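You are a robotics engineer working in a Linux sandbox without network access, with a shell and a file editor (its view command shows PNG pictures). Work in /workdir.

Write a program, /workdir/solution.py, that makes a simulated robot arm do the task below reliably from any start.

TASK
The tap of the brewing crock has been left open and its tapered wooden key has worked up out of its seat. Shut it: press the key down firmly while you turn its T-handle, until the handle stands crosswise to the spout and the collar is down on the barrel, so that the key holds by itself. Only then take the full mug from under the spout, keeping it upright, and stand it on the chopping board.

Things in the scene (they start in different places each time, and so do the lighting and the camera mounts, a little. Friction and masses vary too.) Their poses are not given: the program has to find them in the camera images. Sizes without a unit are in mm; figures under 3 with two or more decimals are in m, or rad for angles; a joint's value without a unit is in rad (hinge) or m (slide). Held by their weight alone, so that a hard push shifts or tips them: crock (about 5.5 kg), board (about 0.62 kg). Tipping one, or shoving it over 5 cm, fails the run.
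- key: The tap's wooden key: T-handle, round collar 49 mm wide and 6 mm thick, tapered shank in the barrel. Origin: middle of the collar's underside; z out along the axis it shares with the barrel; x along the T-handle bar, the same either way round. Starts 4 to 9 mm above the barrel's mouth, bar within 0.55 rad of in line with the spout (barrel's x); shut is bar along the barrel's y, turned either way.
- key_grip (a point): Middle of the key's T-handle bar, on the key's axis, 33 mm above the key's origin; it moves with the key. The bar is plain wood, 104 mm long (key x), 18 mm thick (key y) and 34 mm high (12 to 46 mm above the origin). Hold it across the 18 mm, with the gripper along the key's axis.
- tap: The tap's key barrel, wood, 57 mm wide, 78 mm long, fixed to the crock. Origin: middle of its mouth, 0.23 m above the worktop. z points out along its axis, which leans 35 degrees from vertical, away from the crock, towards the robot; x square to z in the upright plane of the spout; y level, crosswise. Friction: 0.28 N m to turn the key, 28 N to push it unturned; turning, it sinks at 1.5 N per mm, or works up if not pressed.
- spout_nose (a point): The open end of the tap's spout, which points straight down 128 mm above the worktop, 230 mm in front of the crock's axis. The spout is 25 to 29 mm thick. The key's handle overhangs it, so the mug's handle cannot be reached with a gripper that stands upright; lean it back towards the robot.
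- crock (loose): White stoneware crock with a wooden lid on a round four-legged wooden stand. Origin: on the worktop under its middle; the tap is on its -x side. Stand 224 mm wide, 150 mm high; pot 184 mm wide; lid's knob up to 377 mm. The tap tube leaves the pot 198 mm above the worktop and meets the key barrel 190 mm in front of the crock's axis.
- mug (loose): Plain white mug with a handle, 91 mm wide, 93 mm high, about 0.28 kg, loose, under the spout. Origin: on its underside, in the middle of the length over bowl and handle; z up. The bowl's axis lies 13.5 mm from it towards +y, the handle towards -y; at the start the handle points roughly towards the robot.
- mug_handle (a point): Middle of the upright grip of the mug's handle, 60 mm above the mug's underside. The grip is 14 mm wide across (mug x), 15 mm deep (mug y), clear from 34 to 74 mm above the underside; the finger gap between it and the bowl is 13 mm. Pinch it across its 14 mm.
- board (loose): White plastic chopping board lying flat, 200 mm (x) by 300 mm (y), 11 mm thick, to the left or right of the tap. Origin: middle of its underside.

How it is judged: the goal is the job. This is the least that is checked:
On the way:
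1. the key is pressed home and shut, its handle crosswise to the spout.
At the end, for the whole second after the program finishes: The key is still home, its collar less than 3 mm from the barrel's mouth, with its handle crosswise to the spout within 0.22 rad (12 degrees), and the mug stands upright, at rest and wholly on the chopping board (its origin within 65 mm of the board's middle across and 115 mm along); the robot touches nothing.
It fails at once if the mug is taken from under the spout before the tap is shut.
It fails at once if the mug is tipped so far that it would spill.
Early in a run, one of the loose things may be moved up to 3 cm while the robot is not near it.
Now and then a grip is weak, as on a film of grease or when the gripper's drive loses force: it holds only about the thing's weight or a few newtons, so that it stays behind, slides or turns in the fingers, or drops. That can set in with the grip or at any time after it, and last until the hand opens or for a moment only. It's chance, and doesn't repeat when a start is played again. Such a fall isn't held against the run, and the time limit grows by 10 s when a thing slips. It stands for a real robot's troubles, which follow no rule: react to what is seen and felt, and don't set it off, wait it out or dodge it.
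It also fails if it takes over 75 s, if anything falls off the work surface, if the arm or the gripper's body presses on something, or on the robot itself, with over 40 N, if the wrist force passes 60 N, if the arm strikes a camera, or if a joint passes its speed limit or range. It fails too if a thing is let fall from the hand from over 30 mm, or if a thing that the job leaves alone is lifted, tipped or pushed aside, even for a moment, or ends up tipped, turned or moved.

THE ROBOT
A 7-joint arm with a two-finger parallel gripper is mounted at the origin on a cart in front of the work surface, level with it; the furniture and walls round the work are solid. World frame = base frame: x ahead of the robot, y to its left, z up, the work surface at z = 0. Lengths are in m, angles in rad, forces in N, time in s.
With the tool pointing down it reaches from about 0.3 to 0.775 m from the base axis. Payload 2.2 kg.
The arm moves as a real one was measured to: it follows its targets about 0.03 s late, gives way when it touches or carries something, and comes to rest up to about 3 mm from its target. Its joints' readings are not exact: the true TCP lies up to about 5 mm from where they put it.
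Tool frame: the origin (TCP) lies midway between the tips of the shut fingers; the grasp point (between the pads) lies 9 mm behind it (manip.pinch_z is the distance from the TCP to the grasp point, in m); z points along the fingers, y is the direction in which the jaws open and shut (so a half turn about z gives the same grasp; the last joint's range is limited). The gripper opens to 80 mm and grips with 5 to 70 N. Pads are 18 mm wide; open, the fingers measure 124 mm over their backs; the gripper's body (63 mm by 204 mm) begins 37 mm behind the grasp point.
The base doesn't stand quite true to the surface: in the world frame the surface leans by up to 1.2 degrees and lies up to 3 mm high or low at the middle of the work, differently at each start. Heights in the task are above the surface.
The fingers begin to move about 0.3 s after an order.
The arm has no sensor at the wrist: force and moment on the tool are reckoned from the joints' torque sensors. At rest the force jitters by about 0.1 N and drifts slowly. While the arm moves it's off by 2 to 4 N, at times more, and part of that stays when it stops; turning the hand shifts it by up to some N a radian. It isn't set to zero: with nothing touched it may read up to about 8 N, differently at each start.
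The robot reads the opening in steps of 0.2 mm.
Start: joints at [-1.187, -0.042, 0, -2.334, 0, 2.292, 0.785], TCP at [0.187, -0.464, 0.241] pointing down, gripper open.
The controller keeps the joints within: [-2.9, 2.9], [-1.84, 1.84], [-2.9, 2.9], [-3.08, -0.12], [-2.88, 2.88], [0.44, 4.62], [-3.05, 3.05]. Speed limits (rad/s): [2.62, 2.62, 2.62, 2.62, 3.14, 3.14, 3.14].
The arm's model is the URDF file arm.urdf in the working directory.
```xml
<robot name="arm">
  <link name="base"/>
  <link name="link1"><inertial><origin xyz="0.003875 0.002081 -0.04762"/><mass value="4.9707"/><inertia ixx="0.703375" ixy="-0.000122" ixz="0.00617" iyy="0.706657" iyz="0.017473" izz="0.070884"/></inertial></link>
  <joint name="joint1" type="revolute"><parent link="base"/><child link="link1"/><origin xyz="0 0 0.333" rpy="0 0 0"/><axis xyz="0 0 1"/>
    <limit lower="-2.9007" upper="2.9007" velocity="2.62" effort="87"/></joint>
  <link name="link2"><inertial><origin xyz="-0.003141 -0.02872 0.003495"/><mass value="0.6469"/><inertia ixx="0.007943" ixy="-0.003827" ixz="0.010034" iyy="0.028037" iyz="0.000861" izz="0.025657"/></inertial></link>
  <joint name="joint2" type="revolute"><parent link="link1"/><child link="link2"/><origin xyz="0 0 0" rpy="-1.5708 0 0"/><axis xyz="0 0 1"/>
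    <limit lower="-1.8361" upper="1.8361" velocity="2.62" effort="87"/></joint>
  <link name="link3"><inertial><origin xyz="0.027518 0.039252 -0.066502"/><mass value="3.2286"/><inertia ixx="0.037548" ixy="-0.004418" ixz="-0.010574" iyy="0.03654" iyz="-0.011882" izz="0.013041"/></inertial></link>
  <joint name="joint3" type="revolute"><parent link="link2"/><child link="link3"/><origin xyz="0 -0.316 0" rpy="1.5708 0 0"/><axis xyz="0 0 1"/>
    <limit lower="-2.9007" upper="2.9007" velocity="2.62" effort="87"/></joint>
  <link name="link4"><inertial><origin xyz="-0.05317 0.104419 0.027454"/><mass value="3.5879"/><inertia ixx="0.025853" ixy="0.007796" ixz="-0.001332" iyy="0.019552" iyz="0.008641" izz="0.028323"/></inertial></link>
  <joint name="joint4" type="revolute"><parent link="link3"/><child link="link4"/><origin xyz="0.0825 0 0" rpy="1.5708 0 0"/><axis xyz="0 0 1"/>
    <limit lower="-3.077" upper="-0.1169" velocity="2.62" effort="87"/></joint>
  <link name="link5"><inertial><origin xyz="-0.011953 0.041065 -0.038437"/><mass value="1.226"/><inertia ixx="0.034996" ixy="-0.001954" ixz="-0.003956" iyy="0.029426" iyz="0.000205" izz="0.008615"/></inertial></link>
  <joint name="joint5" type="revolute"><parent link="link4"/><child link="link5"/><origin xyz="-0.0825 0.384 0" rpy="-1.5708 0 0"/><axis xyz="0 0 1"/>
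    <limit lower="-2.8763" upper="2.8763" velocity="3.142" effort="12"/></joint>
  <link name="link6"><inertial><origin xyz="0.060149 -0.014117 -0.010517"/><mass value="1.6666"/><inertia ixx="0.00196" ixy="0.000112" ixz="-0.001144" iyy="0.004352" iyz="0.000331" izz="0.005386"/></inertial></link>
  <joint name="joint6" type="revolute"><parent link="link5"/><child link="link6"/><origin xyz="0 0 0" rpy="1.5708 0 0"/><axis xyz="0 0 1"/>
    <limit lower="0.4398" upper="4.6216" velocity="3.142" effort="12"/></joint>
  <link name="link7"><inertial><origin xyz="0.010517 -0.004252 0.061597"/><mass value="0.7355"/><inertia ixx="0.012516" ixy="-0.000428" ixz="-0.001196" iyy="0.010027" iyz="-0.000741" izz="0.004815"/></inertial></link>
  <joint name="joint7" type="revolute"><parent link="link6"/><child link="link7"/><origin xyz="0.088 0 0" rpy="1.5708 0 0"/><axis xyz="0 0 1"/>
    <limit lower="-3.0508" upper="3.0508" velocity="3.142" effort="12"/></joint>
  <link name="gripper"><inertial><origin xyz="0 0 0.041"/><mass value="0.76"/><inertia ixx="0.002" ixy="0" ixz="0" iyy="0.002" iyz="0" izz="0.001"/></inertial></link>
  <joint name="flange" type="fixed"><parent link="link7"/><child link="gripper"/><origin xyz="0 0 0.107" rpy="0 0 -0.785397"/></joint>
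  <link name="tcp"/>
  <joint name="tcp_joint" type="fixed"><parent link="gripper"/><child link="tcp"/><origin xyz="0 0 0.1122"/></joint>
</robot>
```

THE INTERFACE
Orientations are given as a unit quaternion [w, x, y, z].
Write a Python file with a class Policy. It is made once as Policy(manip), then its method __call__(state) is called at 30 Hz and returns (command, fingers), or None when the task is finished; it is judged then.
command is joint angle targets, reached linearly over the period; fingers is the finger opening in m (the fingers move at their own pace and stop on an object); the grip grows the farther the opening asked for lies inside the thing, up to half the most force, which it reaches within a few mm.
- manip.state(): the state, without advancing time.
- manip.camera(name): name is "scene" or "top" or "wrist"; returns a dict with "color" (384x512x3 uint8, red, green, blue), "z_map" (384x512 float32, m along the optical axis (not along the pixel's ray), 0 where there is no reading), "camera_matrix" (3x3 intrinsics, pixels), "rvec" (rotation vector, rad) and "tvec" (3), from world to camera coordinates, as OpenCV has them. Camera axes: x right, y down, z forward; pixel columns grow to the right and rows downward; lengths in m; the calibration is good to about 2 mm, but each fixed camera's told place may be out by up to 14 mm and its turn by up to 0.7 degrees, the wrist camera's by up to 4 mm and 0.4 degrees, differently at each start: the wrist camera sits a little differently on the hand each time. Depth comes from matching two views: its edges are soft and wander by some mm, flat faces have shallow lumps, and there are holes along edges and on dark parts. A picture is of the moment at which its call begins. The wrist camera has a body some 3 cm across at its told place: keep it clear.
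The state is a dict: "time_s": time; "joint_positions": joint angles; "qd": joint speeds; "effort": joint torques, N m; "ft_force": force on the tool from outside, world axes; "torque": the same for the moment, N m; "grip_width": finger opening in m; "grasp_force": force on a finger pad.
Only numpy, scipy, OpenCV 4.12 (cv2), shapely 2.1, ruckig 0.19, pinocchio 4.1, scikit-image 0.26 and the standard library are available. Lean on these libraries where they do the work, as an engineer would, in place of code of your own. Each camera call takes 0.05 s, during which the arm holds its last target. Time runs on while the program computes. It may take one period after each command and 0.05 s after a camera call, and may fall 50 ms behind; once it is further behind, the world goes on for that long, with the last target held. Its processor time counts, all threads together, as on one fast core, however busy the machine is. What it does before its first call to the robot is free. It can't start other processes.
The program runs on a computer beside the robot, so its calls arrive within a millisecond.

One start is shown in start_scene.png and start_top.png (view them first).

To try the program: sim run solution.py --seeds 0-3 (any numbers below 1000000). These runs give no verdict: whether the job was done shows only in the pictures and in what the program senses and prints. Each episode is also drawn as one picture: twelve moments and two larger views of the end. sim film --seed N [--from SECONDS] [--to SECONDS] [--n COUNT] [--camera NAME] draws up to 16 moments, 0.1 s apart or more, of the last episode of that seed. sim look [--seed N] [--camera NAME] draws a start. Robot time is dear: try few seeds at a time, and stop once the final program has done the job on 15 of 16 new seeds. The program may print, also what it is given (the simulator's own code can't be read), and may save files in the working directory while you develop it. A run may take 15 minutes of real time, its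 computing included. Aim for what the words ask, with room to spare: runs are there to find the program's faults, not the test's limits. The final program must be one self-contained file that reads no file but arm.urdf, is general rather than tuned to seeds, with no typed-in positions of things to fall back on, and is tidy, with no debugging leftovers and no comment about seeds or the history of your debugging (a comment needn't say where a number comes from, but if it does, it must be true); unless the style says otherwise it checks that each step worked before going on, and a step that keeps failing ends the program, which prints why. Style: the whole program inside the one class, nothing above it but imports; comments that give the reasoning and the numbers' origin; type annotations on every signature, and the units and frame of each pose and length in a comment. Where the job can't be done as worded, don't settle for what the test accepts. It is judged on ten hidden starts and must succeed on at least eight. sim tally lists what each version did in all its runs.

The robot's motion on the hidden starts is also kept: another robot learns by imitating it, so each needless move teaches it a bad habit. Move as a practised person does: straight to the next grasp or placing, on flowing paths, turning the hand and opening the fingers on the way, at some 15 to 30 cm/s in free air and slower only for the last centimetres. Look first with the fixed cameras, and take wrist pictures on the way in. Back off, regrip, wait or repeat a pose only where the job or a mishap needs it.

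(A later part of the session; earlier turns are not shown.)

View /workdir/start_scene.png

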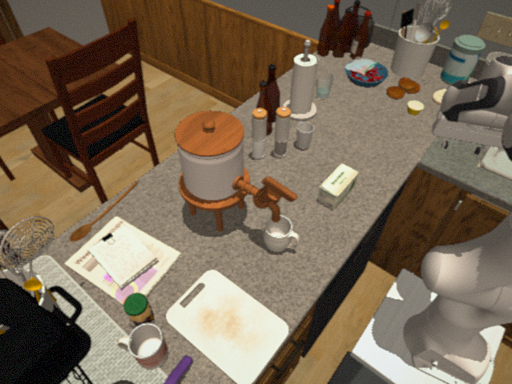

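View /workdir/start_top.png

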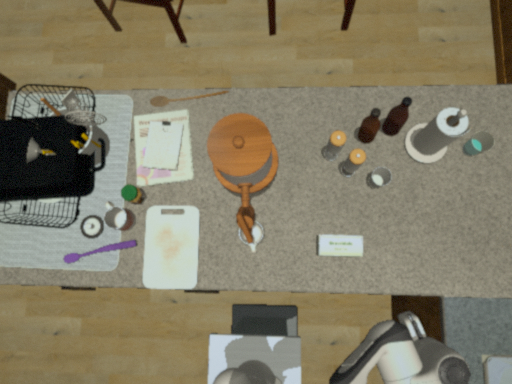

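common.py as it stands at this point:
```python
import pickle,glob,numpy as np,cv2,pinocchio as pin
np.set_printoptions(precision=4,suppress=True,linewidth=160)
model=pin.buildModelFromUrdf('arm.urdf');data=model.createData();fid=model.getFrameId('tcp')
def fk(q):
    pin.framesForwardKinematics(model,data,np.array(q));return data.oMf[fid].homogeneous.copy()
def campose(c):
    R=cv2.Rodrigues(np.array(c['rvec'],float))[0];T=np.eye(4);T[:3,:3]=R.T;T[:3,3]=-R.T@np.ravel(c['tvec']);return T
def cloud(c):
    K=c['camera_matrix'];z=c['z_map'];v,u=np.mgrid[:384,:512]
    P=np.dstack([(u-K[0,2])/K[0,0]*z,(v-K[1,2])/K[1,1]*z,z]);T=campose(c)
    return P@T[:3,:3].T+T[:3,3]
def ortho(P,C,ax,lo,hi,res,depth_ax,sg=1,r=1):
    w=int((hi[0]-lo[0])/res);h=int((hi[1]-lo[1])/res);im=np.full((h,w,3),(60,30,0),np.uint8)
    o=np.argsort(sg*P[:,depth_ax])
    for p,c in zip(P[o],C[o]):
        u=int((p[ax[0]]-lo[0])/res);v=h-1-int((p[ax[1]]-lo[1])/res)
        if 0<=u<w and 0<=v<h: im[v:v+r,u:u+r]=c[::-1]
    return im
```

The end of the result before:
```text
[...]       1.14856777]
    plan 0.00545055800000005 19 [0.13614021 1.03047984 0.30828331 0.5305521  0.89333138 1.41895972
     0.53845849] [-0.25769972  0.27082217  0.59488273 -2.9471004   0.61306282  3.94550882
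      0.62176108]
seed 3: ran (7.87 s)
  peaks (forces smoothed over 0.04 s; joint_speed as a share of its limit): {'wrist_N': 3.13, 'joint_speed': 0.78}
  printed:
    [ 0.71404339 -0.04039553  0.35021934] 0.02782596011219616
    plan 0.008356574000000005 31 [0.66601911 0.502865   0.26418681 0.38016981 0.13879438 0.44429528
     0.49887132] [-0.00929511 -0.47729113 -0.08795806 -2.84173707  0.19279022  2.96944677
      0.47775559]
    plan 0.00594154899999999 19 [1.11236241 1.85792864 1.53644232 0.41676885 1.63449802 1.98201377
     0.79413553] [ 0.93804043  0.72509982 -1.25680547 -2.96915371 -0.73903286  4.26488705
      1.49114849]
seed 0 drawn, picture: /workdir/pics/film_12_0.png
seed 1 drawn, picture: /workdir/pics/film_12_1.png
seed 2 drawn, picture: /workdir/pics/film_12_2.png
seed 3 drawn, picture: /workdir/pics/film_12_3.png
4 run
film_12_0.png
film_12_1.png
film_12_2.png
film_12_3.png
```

```bash
cd /workdir; cat > v6.py <<'E'
from common import *
fs=sorted(glob.glob('data/p_*'))
rows=[]
for f in fs:
    d=pickle.load(open(f,'rb'))
    rows.append([c['color'][...,::-1] for c,s in d['pics']])
im=np.vstack([np.hstack([r[i] for i in(0,1,2,3,4,6)]) for r in rows]);cv2.imwrite('a.png',cv2.resize(im,None,fx=.6,fy=.6,interpolation=cv2.INTER_AREA))
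d=pickle.load(open(fs[0],'rb'))
pp=None
for i,(s,c) in enumerate(d['log']):
    p=fk(s['joint_positions'])[:3,3];pc=fk(d['log'][max(i-1,0)][1])[:3,3]
    J=pin.computeFrameJacobian(model,data,s['joint_positions'],fid,pin.LOCAL_WORLD_ALIGNED)
    if 50<i<115 or i%4==0:print(i,round(s['time_s'],3),p.round(3),((p-pc)*1e3).round(1),np.linalg.norm((J@s['qd'])[:3]).round(3),s['ft_force'].round(1),s['torque'].round(2),round(s['grip_width'],4))
E
python v6.py
```

View /workdir/a.png

View /workdir/pics/film_12_3.png

```text
0 0.0 [ 0.187 -0.463  0.241] [-0. -0. -0.] 0.0 [1.2 0.9 1.8] [-0.02 -0.09  0.05] 0.0804
4 0.283 [ 0.187 -0.463  0.24 ] [-1.1 -1.  -1.1] 0.012 [0.6 0.8 2.2] [-0.03 -0.04  0.04] 0.0804
8 0.417 [ 0.193 -0.459  0.242] [-2.  -4.5 -2.8] 0.101 [0.3 0.  0.5] [-0.07  0.02  0.03] 0.0804
12 0.55 [ 0.205 -0.446  0.249] [-2.  -5.  -2.3] 0.174 [ 1.2 -1.2  0.9] [-0.09  0.01  0.03] 0.0743
16 0.683 [ 0.222 -0.428  0.258] [-2.8 -5.5 -2. ] 0.223 [ 0.5 -1.6 -0.4] [-0.02  0.09  0.01] 0.0615
20 0.817 [ 0.243 -0.406  0.268] [-2.5 -5.9 -2.2] 0.263 [ 0.8  0.  -0.5] [0.11 0.14 0.04] 0.0482
24 0.95 [ 0.266 -0.381  0.28 ] [-2.  -5.5 -1.8] 0.268 [ 0.9  0.3 -0.7] [0.17 0.21 0.05] 0.0443
28 1.083 [ 0.287 -0.355  0.292] [-2.3 -5.4 -1.6] 0.264 [-1.1 -0.  -0.4] [ 0.16  0.41 -0.03] 0.044
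32 1.217 [ 0.308 -0.328  0.303] [-2.4 -5.4 -1.7] 0.267 [-0.8 -1.1 -0.3] [ 0.13  0.46 -0.06] 0.044
36 1.35 [ 0.328 -0.301  0.314] [-2.4 -5.5 -1.7] 0.268 [-0.2 -0.5  0.4] [ 0.13  0.49 -0.03] 0.044
40 1.483 [ 0.347 -0.272  0.325] [-2.3 -5.8 -1.8] 0.272 [ 0.1 -0.5 -1.3] [ 0.19  0.67 -0.02] 0.044
44 1.617 [ 0.364 -0.242  0.336] [-1.8 -6.2 -2. ] 0.276 [-1.6 -0.1 -0.8] [ 0.17  0.79 -0.04] 0.044
48 1.75 [ 0.378 -0.21   0.347] [-1.3 -7.2 -2. ] 0.278 [-0.7 -1.   0.9] [ 0.07  0.73 -0.07] 0.044
51 1.9 [ 0.385 -0.187  0.352] [ -2.8 -10.9  -3.2] 0.193 [-1.6 -3.6 -1.8] [-0.17  1.06 -0.21] 0.044
52 1.933 [ 0.387 -0.18   0.355] [ -2.4 -13.   -3.1] 0.277 [-1.4 -3.6 -1.3] [-0.21  1.   -0.23] 0.044
53 1.967 [ 0.39  -0.17   0.357] [ -1.3 -12.7  -2.4] 0.34 [ 0.8 -3.3 -0.9] [-0.14  0.86 -0.17] 0.044
54 2.0 [ 0.393 -0.159  0.36 ] [ -0.1 -10.8  -1.6] 0.368 [ 0.6 -1.6 -0.1] [-0.02  0.8  -0.08] 0.044
55 2.033 [ 0.395 -0.147  0.362] [ 0.7 -8.4 -0.8] 0.361 [ 0.7  0.4 -1.2] [0.12 0.87 0.05] 0.044
56 2.067 [ 0.397 -0.136  0.364] [ 0.9 -6.5 -0.3] 0.333 [ 0.7  0.9 -0.9] [0.16 0.86 0.08] 0.044
57 2.1 [ 0.398 -0.125  0.365] [ 0.5 -5.6 -0.1] 0.298 [-1.   0.7 -1.2] [0.15 0.97 0.05] 0.044
58 2.133 [ 0.398 -0.116  0.366] [-0.2 -5.5 -0. ] 0.269 [-1.4 -0.6 -0.8] [ 0.07  0.98 -0.05] 0.044
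59 2.167 [ 0.399 -0.107  0.366] [-1. -6. -0.] 0.252 [-2.2 -0.8  0.5] [ 0.01  0.94 -0.07] 0.044
60 2.2 [ 0.4   -0.099  0.366] [-1.7 -6.6 -0. ] 0.246 [-2.5  0.9 -0.9] [0.04 1.06 0.04] 0.044
61 2.233 [ 0.401 -0.091  0.366] [-2.2 -6.8  0.1] 0.246 [-2.7  2.   0.1] [0.06 1.02 0.14] 0.044
62 2.317 [ 0.403 -0.077  0.365] [-1.4 -0.8 -0.2] 0.09 [-1.7  0.4 -0.2] [0.06 0.98 0.  ] 0.044
63 2.35 [ 0.404 -0.074  0.365] [-2.5 -4.9  0.4] 0.098 [-2.  -0.9 -0. ] [-0.11  1.02 -0.07] 0.044
64 2.383 [ 0.405 -0.071  0.364] [-3.5 -7.3  1.5] 0.139 [-1.9 -2.3  0.4] [-0.21  0.98 -0.17] 0.044
65 2.417 [ 0.406 -0.065  0.363] [-4.2 -7.4  2.6] 0.182 [-1.4 -2.1  0.2] [-0.17  1.   -0.12] 0.044
66 2.45 [ 0.408 -0.06   0.361] [-4.7 -5.4  3.6] 0.203 [-1.  -0.4 -0.7] [-0.04  1.05 -0.02] 0.044
67 2.483 [ 0.41  -0.054  0.359] [-4.9 -2.2  4.3] 0.198 [-1.3 -0.  -0.7] [0.06 1.05 0.02] 0.044
68 2.517 [ 0.412 -0.049  0.355] [-4.9  0.7  4.4] 0.178 [-1.1  2.1  0.4] [0.18 0.94 0.16] 0.044
69 2.55 [ 0.415 -0.047  0.351] [-4.8  2.6  4. ] 0.163 [-1.1  2.3  0.8] [0.18 0.92 0.15] 0.044
70 2.583 [ 0.418 -0.046  0.346] [-4.6  2.9  3. ] 0.163 [-1.   2.3 -0. ] [0.17 0.96 0.15] 0.044
71 2.617 [ 0.42  -0.046  0.342] [-4.3  2.1  1.8] 0.164 [-1.7  2.  -0.1] [0.09 0.97 0.13] 0.044
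72 2.65 [ 0.423 -0.048  0.337] [-4.   0.7  0.6] 0.154 [-1.8  0.4 -0.9] [-0.01  1.03  0.01] 0.044
73 2.683 [ 0.426 -0.049  0.333] [-3.5 -0.6 -0.2] 0.135 [-2.3 -0.4 -1.9] [-0.07  1.09 -0.06] 0.044
74 2.767 [ 0.43  -0.05   0.328] [-0.8 -1.6 -2.5] 0.042 [-1.  -0.5 -1.8] [-0.05  1.02 -0.04] 0.044
75 2.8 [ 0.431 -0.049  0.328] [-1.6 -1.2 -0.4] 0.034 [-1.  -0.9 -0.5] [-0.04  0.96 -0.07] 0.044
76 2.833 [ 0.432 -0.049  0.327] [-2.4 -0.7  1.5] 0.038 [-1.2 -0.4  0.6] [-0.02  0.91 -0.04] 0.044
77 2.867 [ 0.433 -0.048  0.326] [-3.2 -0.2  2.5] 0.054 [-0.9 -0.3  1.1] [-0.01  0.88 -0.03] 0.044
78 2.9 [ 0.434 -0.048  0.324] [-3.6  0.   2.8] 0.075 [-0.6 -0.7  1.2] [-0.03  0.87 -0.06] 0.044
79 2.933 [ 0.435 -0.048  0.322] [-3.8  0.   2.2] 0.09 [-0.9 -0.2  0.1] [-0.    0.97 -0.03] 0.044
80 2.967 [ 0.437 -0.048  0.319] [-3.6 -0.1  1.3] 0.094 [-0.5  0.  -1.1] [-0.    1.01  0.  ] 0.044
81 3.0 [ 0.438 -0.048  0.316] [-3.2 -0.3  0.3] 0.09 [-0.7 -0.5 -1.3] [-0.03  1.03 -0.03] 0.044
82 3.033 [ 0.44  -0.048  0.314] [-2.7 -0.4 -0.5] 0.079 [ 0.3 -0.1 -1.7] [-0.01  1.02  0.  ] 0.044
83 3.067 [ 0.441 -0.048  0.312] [-2.2 -0.4 -0.9] 0.066 [-0.2  0.3 -1.2] [-0.02  0.99  0.02] 0.044
84 3.1 [ 0.443 -0.048  0.311] [-1.8 -0.4 -1. ] 0.052 [ 0.1 -0.3 -1. ] [-0.01  0.97 -0.01] 0.044
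85 3.133 [ 0.444 -0.048  0.31 ] [-1.6 -0.3 -0.9] 0.04 [ 0.1 -0.7 -0.9] [-0.02  0.94 -0.05] 0.044
86 3.167 [ 0.445 -0.048  0.309] [-1.5 -0.3 -0.6] 0.032 [ 0.2 -0.6 -0.4] [-0.02  0.91 -0.04] 0.044
87 3.2 [ 0.445 -0.048  0.308] [-1.6 -0.2 -0.2] 0.028 [ 0.4 -0.2 -0.3] [-0.02  0.91 -0.01] 0.044
88 3.233 [ 0.446 -0.048  0.307] [-1.7 -0.2  0. ] 0.027 [-0.1 -0.7 -0.2] [-0.02  0.91 -0.04] 0.044
89 3.267 [ 0.446 -0.048  0.307] [-1.9 -0.2  0.2] 0.028 [-0.1 -0.9 -0.2] [-0.04  0.95 -0.05] 0.044
90 3.3 [ 0.447 -0.048  0.306] [-2.  -0.2  0.1] 0.03 [-0.4 -0.8 -0.4] [-0.03  0.95 -0.05] 0.044
91 3.333 [ 0.447 -0.048  0.305] [-2.  -0.2 -0. ] 0.03 [-0.8 -0.8 -0.3] [-0.04  0.97 -0.06] 0.044
92 3.367 [ 0.448 -0.048  0.304] [-1.9 -0.2 -0.3] 0.028 [-0.8 -0.6 -1. ] [-0.03  1.   -0.03] 0.044
93 3.4 [ 0.448 -0.048  0.303] [-1.7 -0.2 -0.6] 0.025 [-1.  -0.8 -0.9] [-0.04  1.01 -0.06] 0.044
94 3.433 [ 0.449 -0.048  0.303] [-1.4 -0.2 -1. ] 0.018 [-1.1 -0.8 -0.8] [-0.03  0.99 -0.07] 0.044
95 3.467 [ 0.449 -0.048  0.303] [-1.1 -0.2 -1.2] 0.011 [-0.8 -0.6 -0.9] [-0.03  0.98 -0.06] 0.044
96 3.5 [ 0.449 -0.048  0.302] [-0.9 -0.2 -1.3] 0.004 [-0.6 -0.8 -0.8] [-0.04  0.96 -0.06] 0.044
97 3.533 [ 0.449 -0.048  0.303] [-0.8 -0.2 -1.2] 0.006 [-1.  -1.  -0.1] [-0.03  0.95 -0.07] 0.044
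98 3.567 [ 0.449 -0.048  0.303] [-0.7 -0.2 -1.1] 0.006 [-0.8 -0.8 -0.3] [-0.03  0.97 -0.04] 0.044
99 3.6 [ 0.449 -0.048  0.303] [-0.7 -0.3 -1. ] 0.002 [-1.  -0.6 -0.5] [-0.03  0.97 -0.05] 0.044
100 3.633 [ 0.449 -0.048  0.303] [-0.7 -0.3 -0.9] 0.001 [-0.8 -0.7 -0.7] [-0.02  0.97 -0.05] 0.044
101 3.667 [ 0.449 -0.048  0.303] [-0.7 -0.3 -0.9] 0.001 [-1.1 -0.6 -0.5] [-0.03  0.98 -0.06] 0.044
102 3.7 [ 0.449 -0.048  0.303] [-0.7 -0.3 -0.9] 0.001 [-1.2 -0.7 -0.6] [-0.03  0.99 -0.06] 0.044
103 3.733 [ 0.449 -0.048  0.303] [-0.7 -0.3 -0.9] 0.0 [-0.9 -0.8 -0.5] [-0.03  0.98 -0.05] 0.044
104 3.817 [ 0.449 -0.048  0.303] [-0.7 -0.3 -0.9] 0.0 [-1.  -0.7 -0.4] [-0.03  0.98 -0.05] 0.044
105 3.85 [ 0.449 -0.048  0.303] [-0.6 -0.3 -0.9] 0.0 [-1.2 -0.7 -0.5] [-0.03  0.98 -0.06] 0.044
106 3.883 [ 0.449 -0.048  0.303] [-0.6 -0.3 -0.9] 0.0 [-1.  -0.6 -0.5] [-0.02  0.98 -0.04] 0.044
107 3.917 [ 0.449 -0.048  0.303] [-0.7 -0.3 -0.9] 0.0 [-1.2 -0.6 -0.5] [-0.03  0.98 -0.05] 0.044
108 3.95 [ 0.449 -0.048  0.303] [-0.7 -0.3 -0.9] 0.001 [-1.  -0.6 -0.6] [-0.03  0.99 -0.04] 0.044
109 3.983 [ 0.449 -0.048  0.303] [-0.7 -0.3 -0.9] 0.0 [-1.2 -0.6 -0.5] [-0.03  0.98 -0.04] 0.044
110 4.017 [ 0.449 -0.048  0.303] [-0.6 -0.3 -0.9] 0.0 [-1.  -0.5 -0.5] [-0.02  0.98 -0.04] 0.044
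111 4.05 [ 0.449 -0.048  0.303] [-0.5 -0.3 -0.9] 0.001 [-1.3 -0.5 -0.4] [-0.03  0.99 -0.05] 0.044
112 4.083 [ 0.449 -0.048  0.303] [-0.  -0.3 -0.9] 0.002 [-1.4 -0.5 -0.3] [-0.03  0.97 -0.04] 0.044
113 4.117 [ 0.449 -0.048  0.303] [ 0.8 -0.4 -0.8] 0.005 [-1.2 -0.6 -0.1] [-0.02  0.94 -0.05] 0.044
114 4.15 [ 0.449 -0.048  0.303] [ 1.9 -0.5 -0.8] 0.016 [-0.7 -0.8 -0.3] [-0.04  0.91 -0.05] 0.044
116 4.217 [ 0.447 -0.049  0.302] [ 4.2 -0.6 -1.2] 0.055 [ 0.2 -0.2  0.1] [-0.02  0.83 -0.02] 0.044
120 4.35 [ 0.434 -0.049  0.299] [ 7.1 -0.4 -0.8] 0.146 [-1.2 -0.3 -0.1] [-0.02  0.86 -0.05] 0.044
124 4.483 [ 0.411 -0.05   0.294] [ 6.6 -0.4  2.9] 0.211 [-0.9  0.3  2.6] [-0.03  0.7  -0.01] 0.044
128 4.617 [ 0.386 -0.052  0.275] [ 1.2 -0.6  7.1] 0.258 [-1.1  1.3  1.8] [-0.01  0.8   0.07] 0.044
132 4.75 [ 0.373 -0.054  0.243] [-4.   0.5  7.3] 0.234 [-1.8  0.9 -0.3] [-0.03  0.96  0.05] 0.044
136 4.933 [ 0.374 -0.054  0.209] [-1.2  0.5  5.9] 0.119 [-0.1  1.1  1.4] [-0.07  0.69  0.03] 0.044
140 5.067 [ 0.371 -0.054  0.184] [-1.6 -1.9  7.3] 0.224 [ 1.5 -0.6 -0. ] [-0.24  0.77 -0.04] 0.044
144 5.2 [ 0.368 -0.051  0.162] [-2.9 -0.9  3.2] 0.117 [-0.9  1.1 -1.8] [-0.16  1.    0.11] 0.044
148 5.383 [ 0.37 -0.05  0.15] [-0.8  0.6  1.9] 0.064 [0.5 0.9 0.1] [-0.07  0.85  0.05] 0.044
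152 5.517 [ 0.37  -0.055  0.142] [-2.6 -4.7  1.9] 0.073 [-0.3 -1.  -0.7] [-0.26  1.04 -0.07] 0.044
156 5.65 [ 0.374 -0.048  0.135] [-0.9  1.8 -0.4] 0.074 [ 0.9  1.6 -1.2] [0.04 1.02 0.1 ] 0.044
160 5.783 [ 0.376 -0.047  0.13 ] [-0.7  2.5  0. ] 0.029 [1.2 0.7 0.2] [0.01 0.94 0.04] 0.044
164 5.917 [ 0.377 -0.05   0.127] [-1.3 -0.4  0.9] 0.03 [-0.1  0.  -1. ] [-0.04  1.09  0.01] 0.044
168 6.05 [ 0.379 -0.05   0.124] [-0.6 -0.4 -0.5] 0.018 [ 0.3  1.3 -0.5] [0.   1.04 0.09] 0.044
172 6.183 [ 0.379 -0.05   0.124] [-0.2  0.  -0.8] 0.001 [ 0.2  1.5 -0. ] [-0.    1.02  0.11] 0.044
176 6.317 [ 0.379 -0.05   0.124] [-0.2  0.  -0.8] 0.0 [ 0.2  1.5 -0. ] [0.   1.02 0.12] 0.044
180 6.5 [ 0.379 -0.05   0.124] [-0.2  0.  -0.8] 0.0 [ 0.3  1.6 -0. ] [0.01 1.02 0.11] 0.044
```

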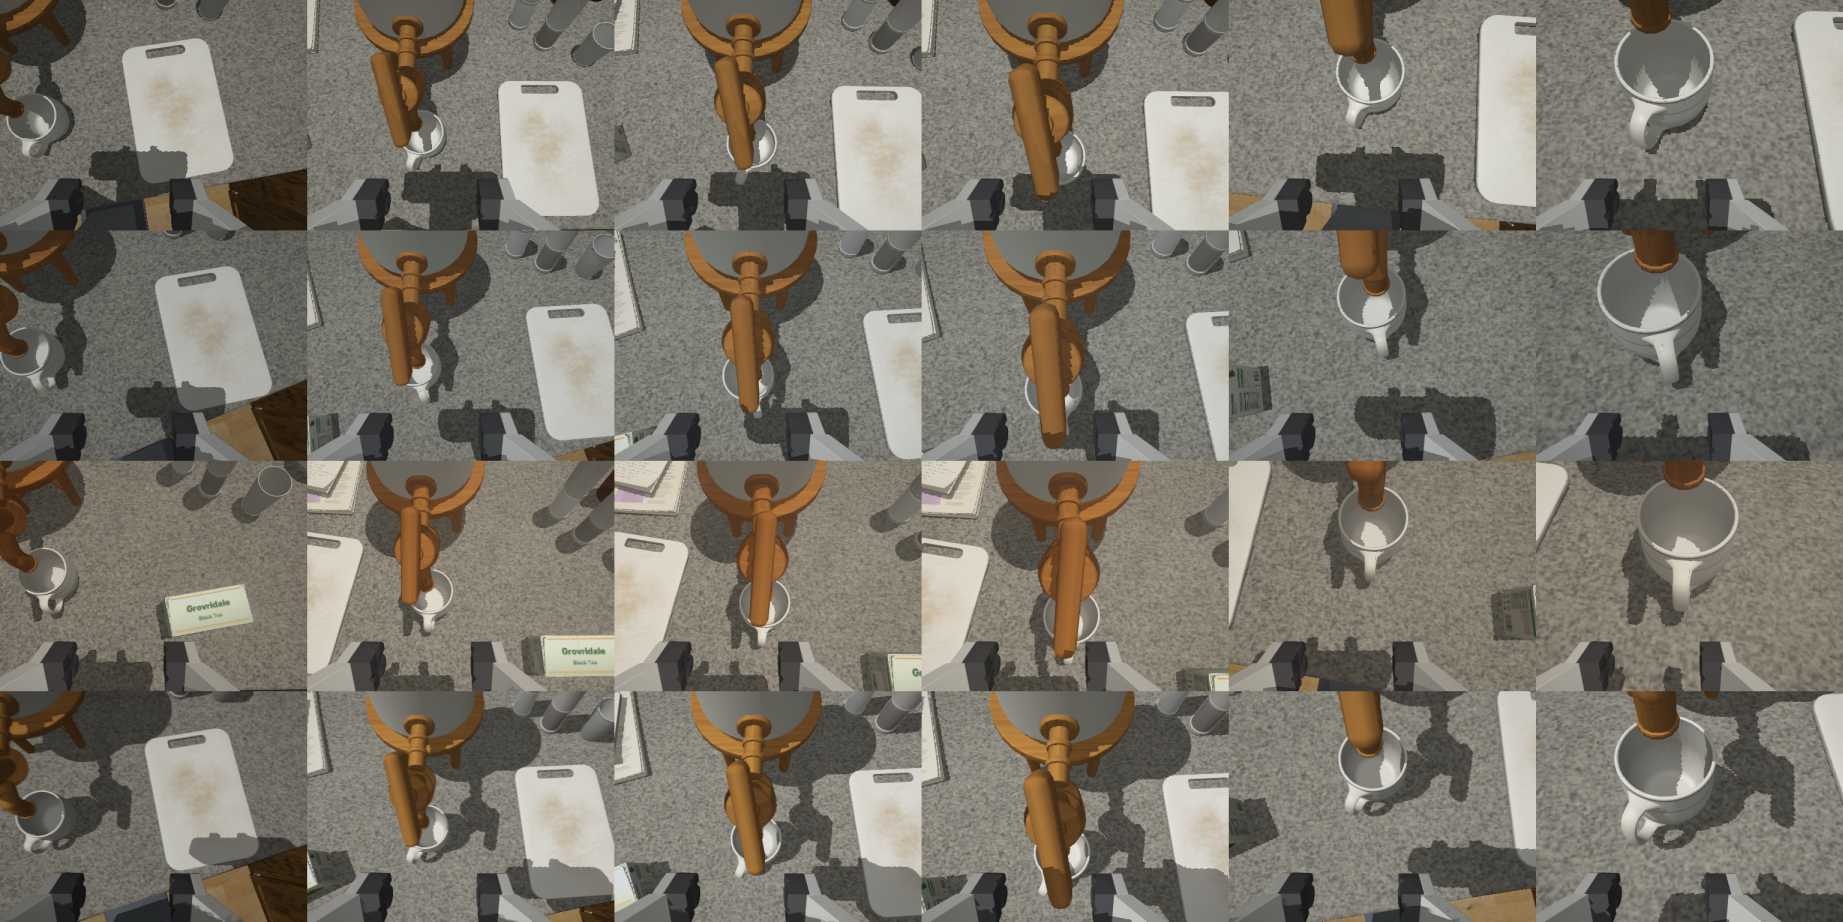

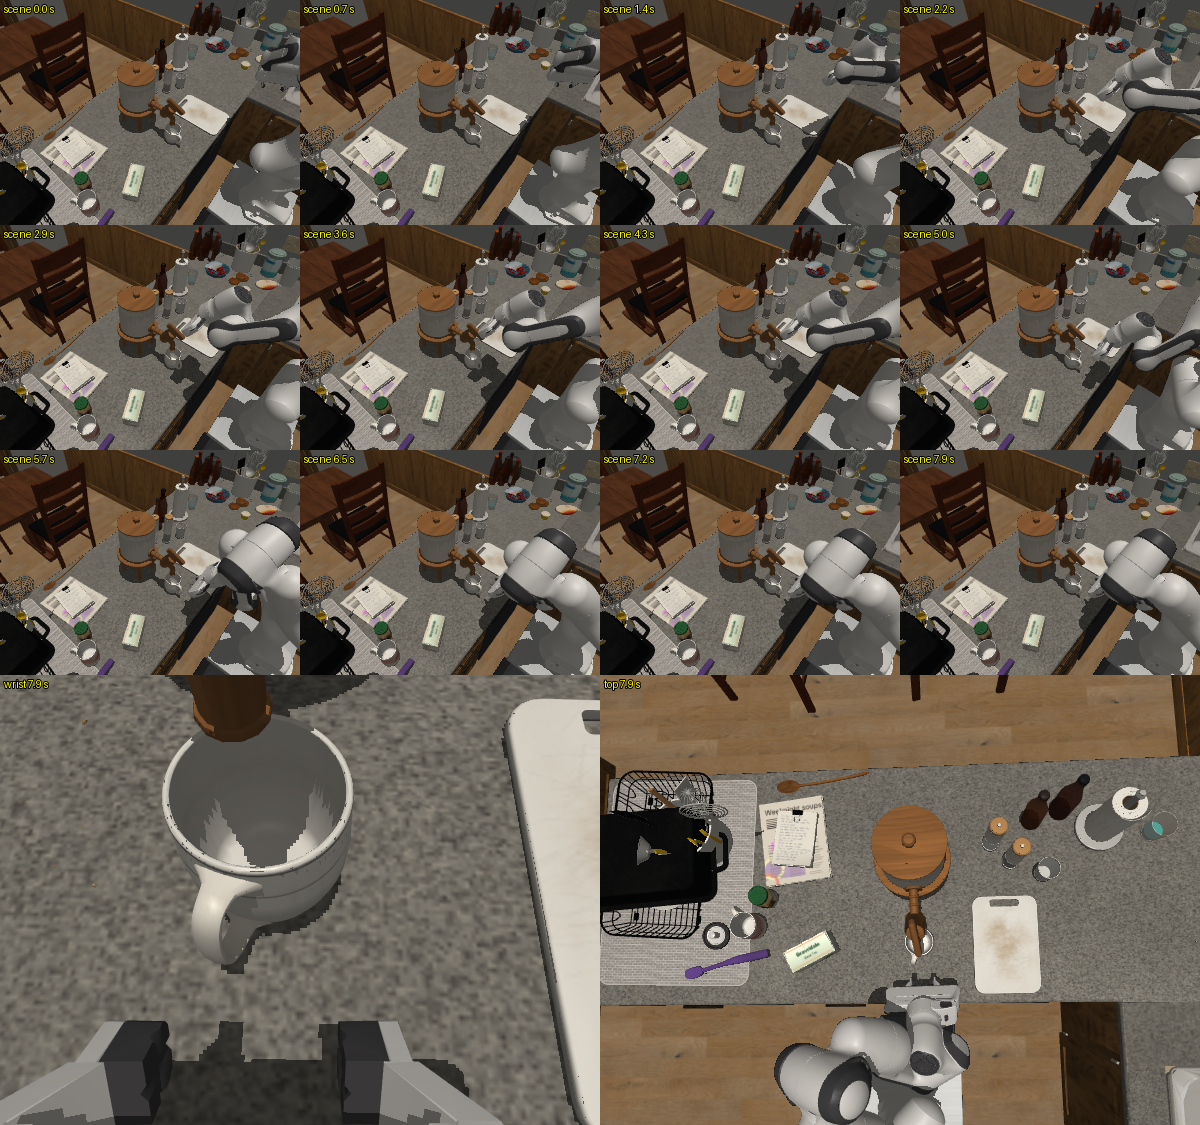

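```bash
cd /workdir; cat > v7.py <<'E'
from common import *
fs=sorted(glob.glob('data/p_*'))
d=pickle.load(open(fs[2],'rb'));C=d['C']
from scipy.spatial.transform import Rotation as Rot
def clean(c):
    z=c['z_map'];k=np.ones((3,3),np.uint8)
    return (cv2.erode(z,k)>0)&(cv2.dilate(z,k)-cv2.erode(z,k)<.03*z)
rows=[]
for i in(2,3):
    c=d['pics'][i][0];ok=clean(c);P=(cloud(c)[ok]-C[:3,3])@C[:3,:3];col=c['color'][ok]
    Q=(P-[-.2124,0,.23])@Rot.from_euler('y',-35,degrees=True).as_matrix();k=(abs(Q[:,1])<.05)&(P[:,2]>.12)
    z=cv2.applyColorMap(np.clip((c['z_map']-.1)/.25*255,0,255).astype(np.uint8),cv2.COLORMAP_TURBO);z[~ok]=0
    rows.append(np.hstack([z,ortho(Q[k],col[k],(0,2),(-.08,-.1),(.12001,.09201),.0005,1),ortho(Q[k],col[k],(0,1),(-.08,-.096),(.12001,.09601),.0005,2),ortho(Q[k&(Q[:,0]<.06)],col[k&(Q[:,0]<.06)],(1,2),(-.08,-.1),(.08001,.09201),.0005,0)]))
for i in(4,6):
    c=d['pics'][i][0];ok=clean(c);P=(cloud(c)[ok]-C[:3,3])@C[:3,:3];col=c['color'][ok]
    Q=(P-[-.23,0,0]);k=(abs(Q[:,1])<.07)&(P[:,2]<.15)
    z=cv2.applyColorMap(np.clip((c['z_map']-.1)/.25*255,0,255).astype(np.uint8),cv2.COLORMAP_TURBO);z[~ok]=0;k2=k&(Q[:,2]>.02)
    rows.append(np.hstack([z,ortho(Q[k],col[k],(0,2),(-.1,-.03),(.10001,.16201),.0005,1),ortho(Q[k2],col[k2],(0,1),(-.1,-.096),(.10001,.09601),.0005,2),ortho(Q[k],col[k],(1,2),(-.08,-.03),(.08001,.16201),.0005,0)]))
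cv2.imwrite('a.png',np.vstack(rows))
E
python v7.py
```

View /workdir/a.png

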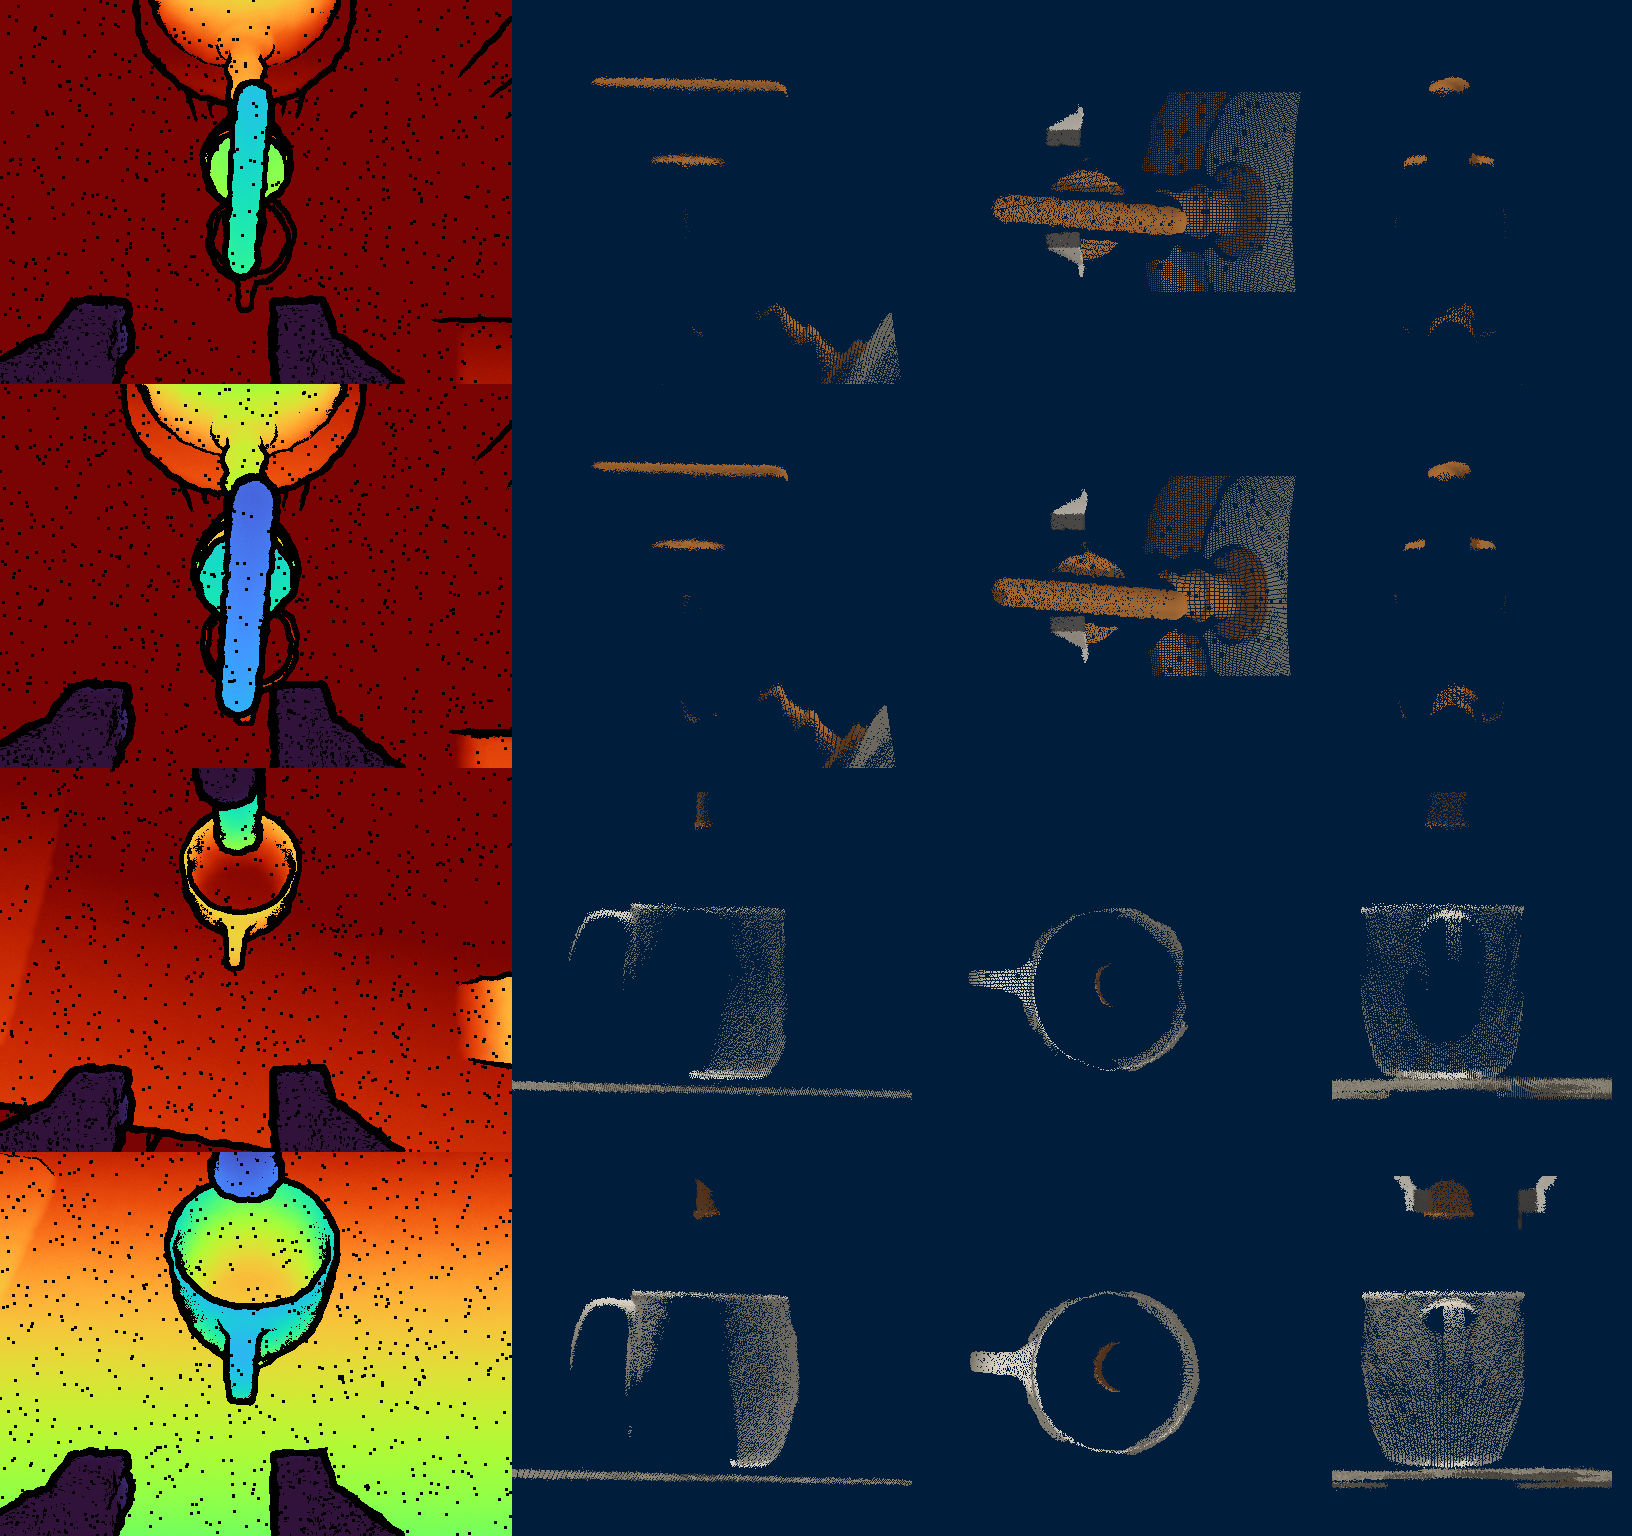

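```bash
cd /workdir; cat > v8.py <<'E'
from common import *
from scipy.optimize import least_squares
def clean(c):
    z=c['z_map'];k=np.ones((3,3),np.uint8)
    return (cv2.erode(z,k)>0)&(cv2.dilate(z,k)-cv2.erode(z,k)<.03*z)
def flat(P):
    Q=P[abs(P[:,2])<.03];A=np.c_[Q[:,:2],np.ones(len(Q))];w=np.array([0,0,np.percentile(Q[:,2],35)])
    for t in(.006,.004,.003,.002,.002,.002):
        k=abs(A@w-Q[:,2])<t;w=np.linalg.lstsq(A[k],Q[k,2],rcond=None)[0]
    n=np.r_[-w[:2],1];n/=np.linalg.norm(n);R=pin.Quaternion.FromTwoVectors(np.array([0,0,1.]),n).matrix()
    return R,w
ims=[]
for f in sorted(glob.glob('data/p_*')):
    d=pickle.load(open(f,'rb'));C=d['C'];allp=[]
    for i in(1,2,3,4,5,6):
        c=d['pics'][i][0];P=cloud(c)[clean(c)];R,w=flat(P);P=(P-[0,0,w[2]])@R;cam=(campose(c)[:3,3]-[0,0,w[2]])@R
        if i<4:
            Q=(P-C[:3,3])@C[:3,:3];k=(np.hypot(Q[:,0],Q[:,1])<.125)&(Q[:,2]>.165)&(abs(Q[:,1])>.035);Q=Q[k]
            s=least_squares(lambda x:np.hypot(*(Q[:,:2]-x[:2]).T)-x[2],[0,0,.09],loss='cauchy',f_scale=.001)
            print(i,w,s.x,len(Q),Q[:,2].max(),np.median(abs(s.fun)));continue
        m=(C@[-.23,0,0,1])[:2];k=(np.hypot(*(P[:,:2]-m).T)<.1)&(P[:,2]<.11)&(P[:,2]>.003);Q=P[k];top=np.percentile(Q[:,2],99.5);r=Q[Q[:,2]>top-.002]
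        s=least_squares(lambda x:np.hypot(*(r[:,:2]-x[:2]).T)-x[2],[*r[:,:2].mean(0),.04],loss='cauchy',f_scale=.001);print(i,w,top,s.x)
        rad=Q[:,:2]-s.x[:2];out=np.sum(rad*(cam[:2]-Q[:,:2]),1)>0
        allp.append(np.c_[np.hypot(*rad.T),Q[:,2],out])
    A=np.vstack(allp);ims.append(ortho(A,np.where(A[:,2:]>0,[255,255,0],[0,255,255]),(0,1),(0,0),(.08001,.10001),.0002,2))
    for o in(1,0):print([round(1e3*np.median(np.r_[0,A[(A[:,2]==o)&(abs(A[:,1]-h)<.002)&(A[:,0]<.05),0]]),1).item() for h in np.arange(.01,.095,.01)])
cv2.imwrite('a.png',np.hstack(ims))
E
python v8.py
```

View /workdir/a.png

```text
1 [ 0.0129  0.0056 -0.0104] [0.006  0.0167 0.0905] 2927 0.24792498585795658 0.0004834929523563486
2 [ 0.0134  0.0056 -0.0105] [0.0066 0.0171 0.0904] 3235 0.24191773349080484 0.0005479690530022924
3 [ 0.0134  0.0063 -0.0105] [0.0055 0.0174 0.0894] 3609 0.23697226429843998 0.00042763434893225427
4 [ 0.0133  0.0014 -0.0108] 0.09176178376942438 [ 0.4845 -0.0425  0.04  ]
5 [ 0.0138  0.0012 -0.012 ] 0.09238553390097048 [ 0.4851 -0.042   0.0399]
6 [ 0.0121  0.0034 -0.0129] 0.09252521514982305 [ 0.4844 -0.041   0.0399]
[17.0, 45.2, 0.0, 0.0, 43.7, 43.2, 42.4, 41.7, 40.4]
[28.5, 36.3, 39.2, 41.4, 42.2, 42.2, 41.4, 40.7, 39.8]
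1 [-0.0068  0.0121  0.0042] [-0.0081  0.0101  0.0923] 3913 0.25445880480333155 0.0004584725223998193
2 [-0.0063  0.0124  0.0041] [-0.0062  0.0104  0.0934] 4315 0.25013369531301316 0.00039758795048414064
3 [-0.0059  0.0129  0.0039] [-0.008   0.0101  0.0917] 4771 0.24371116679547714 0.0003919524602644664
4 [-0.0065  0.0141  0.0036] 0.09207147240997592 [0.5335 0.0371 0.04  ]
5 [-0.0059  0.0172  0.003 ] 0.09251331862778858 [0.534  0.0381 0.04  ]
6 [-0.0061  0.0191  0.0026] 0.092809400888094 [0.5341 0.0386 0.0399]
[9.6, 0.0, 0.0, 0.0, 43.5, 43.4, 42.6, 41.8, 40.5]
[29.0, 36.5, 39.7, 41.8, 42.3, 42.3, 41.5, 40.4, 39.8]
1 [-0.0229 -0.0034  0.0135] [-0.001  -0.0085  0.0905] 3324 0.2415520500318103 0.0004947208149534144
2 [-0.0224 -0.0034  0.0133] [ 0.0016 -0.0083  0.0917] 3609 0.23575594044704026 0.00048207473268514767
3 [-0.0222 -0.0025  0.0131] [ 0.0021 -0.008   0.0919] 3933 0.2310697876781796 0.00046381882214190095
4 [-0.0229 -0.005   0.0129] 0.09170481181642737 [ 0.517  -0.0002  0.0398]
5 [-0.0228 -0.0048  0.0119] 0.09225641681116709 [ 0.5175 -0.0002  0.0398]
6 [-0.0232 -0.0038  0.011 ] 0.09231315462278124 [0.5176 0.0004 0.0398]
[11.4, 40.4, 0.0, 42.6, 43.1, 43.1, 42.2, 41.7, 40.2]
[29.1, 36.4, 39.3, 41.5, 42.2, 42.0, 41.2, 40.3, 39.7]
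1 [-0.0026  0.0093 -0.005 ] [-0.0083  0.0013  0.0905] 4104 0.25904527807758926 0.0004767369144918904
2 [-0.002   0.0097 -0.0049] [-0.0053  0.0021  0.0931] 4431 0.25290949906216653 0.0004274850089311111
3 [-0.0021  0.0103 -0.0048] [-0.0059  0.0026  0.0927] 4947 0.2467977807133825 0.00039406951816928215
4 [-0.0027  0.0105 -0.0044] 0.09218734394134266 [0.5031 0.0201 0.0402]
5 [-0.002   0.0136 -0.005 ] 0.09289539606128834 [0.5038 0.0214 0.0402]
6 [-0.0015  0.0166 -0.0057] 0.09304210118521644 [0.5047 0.0221 0.0402]
[14.7, 45.7, 0.0, 21.8, 43.8, 43.5, 42.6, 41.9, 40.8]
[28.6, 36.5, 39.5, 41.7, 42.4, 42.3, 41.7, 40.9, 40.0]
```

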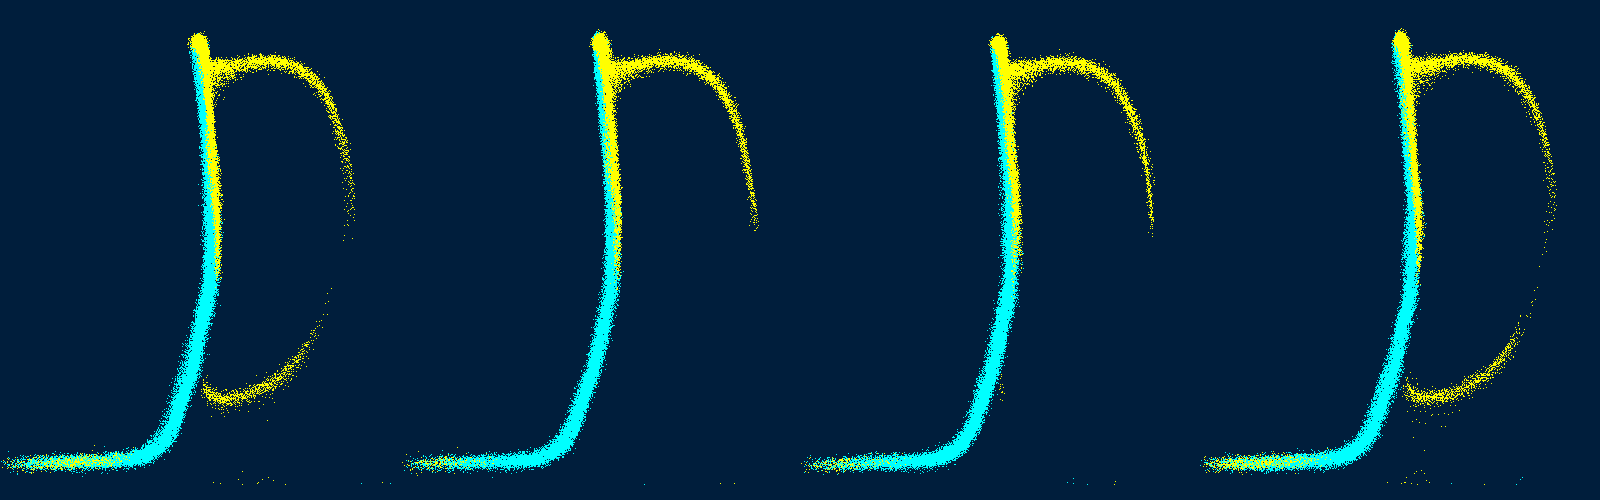

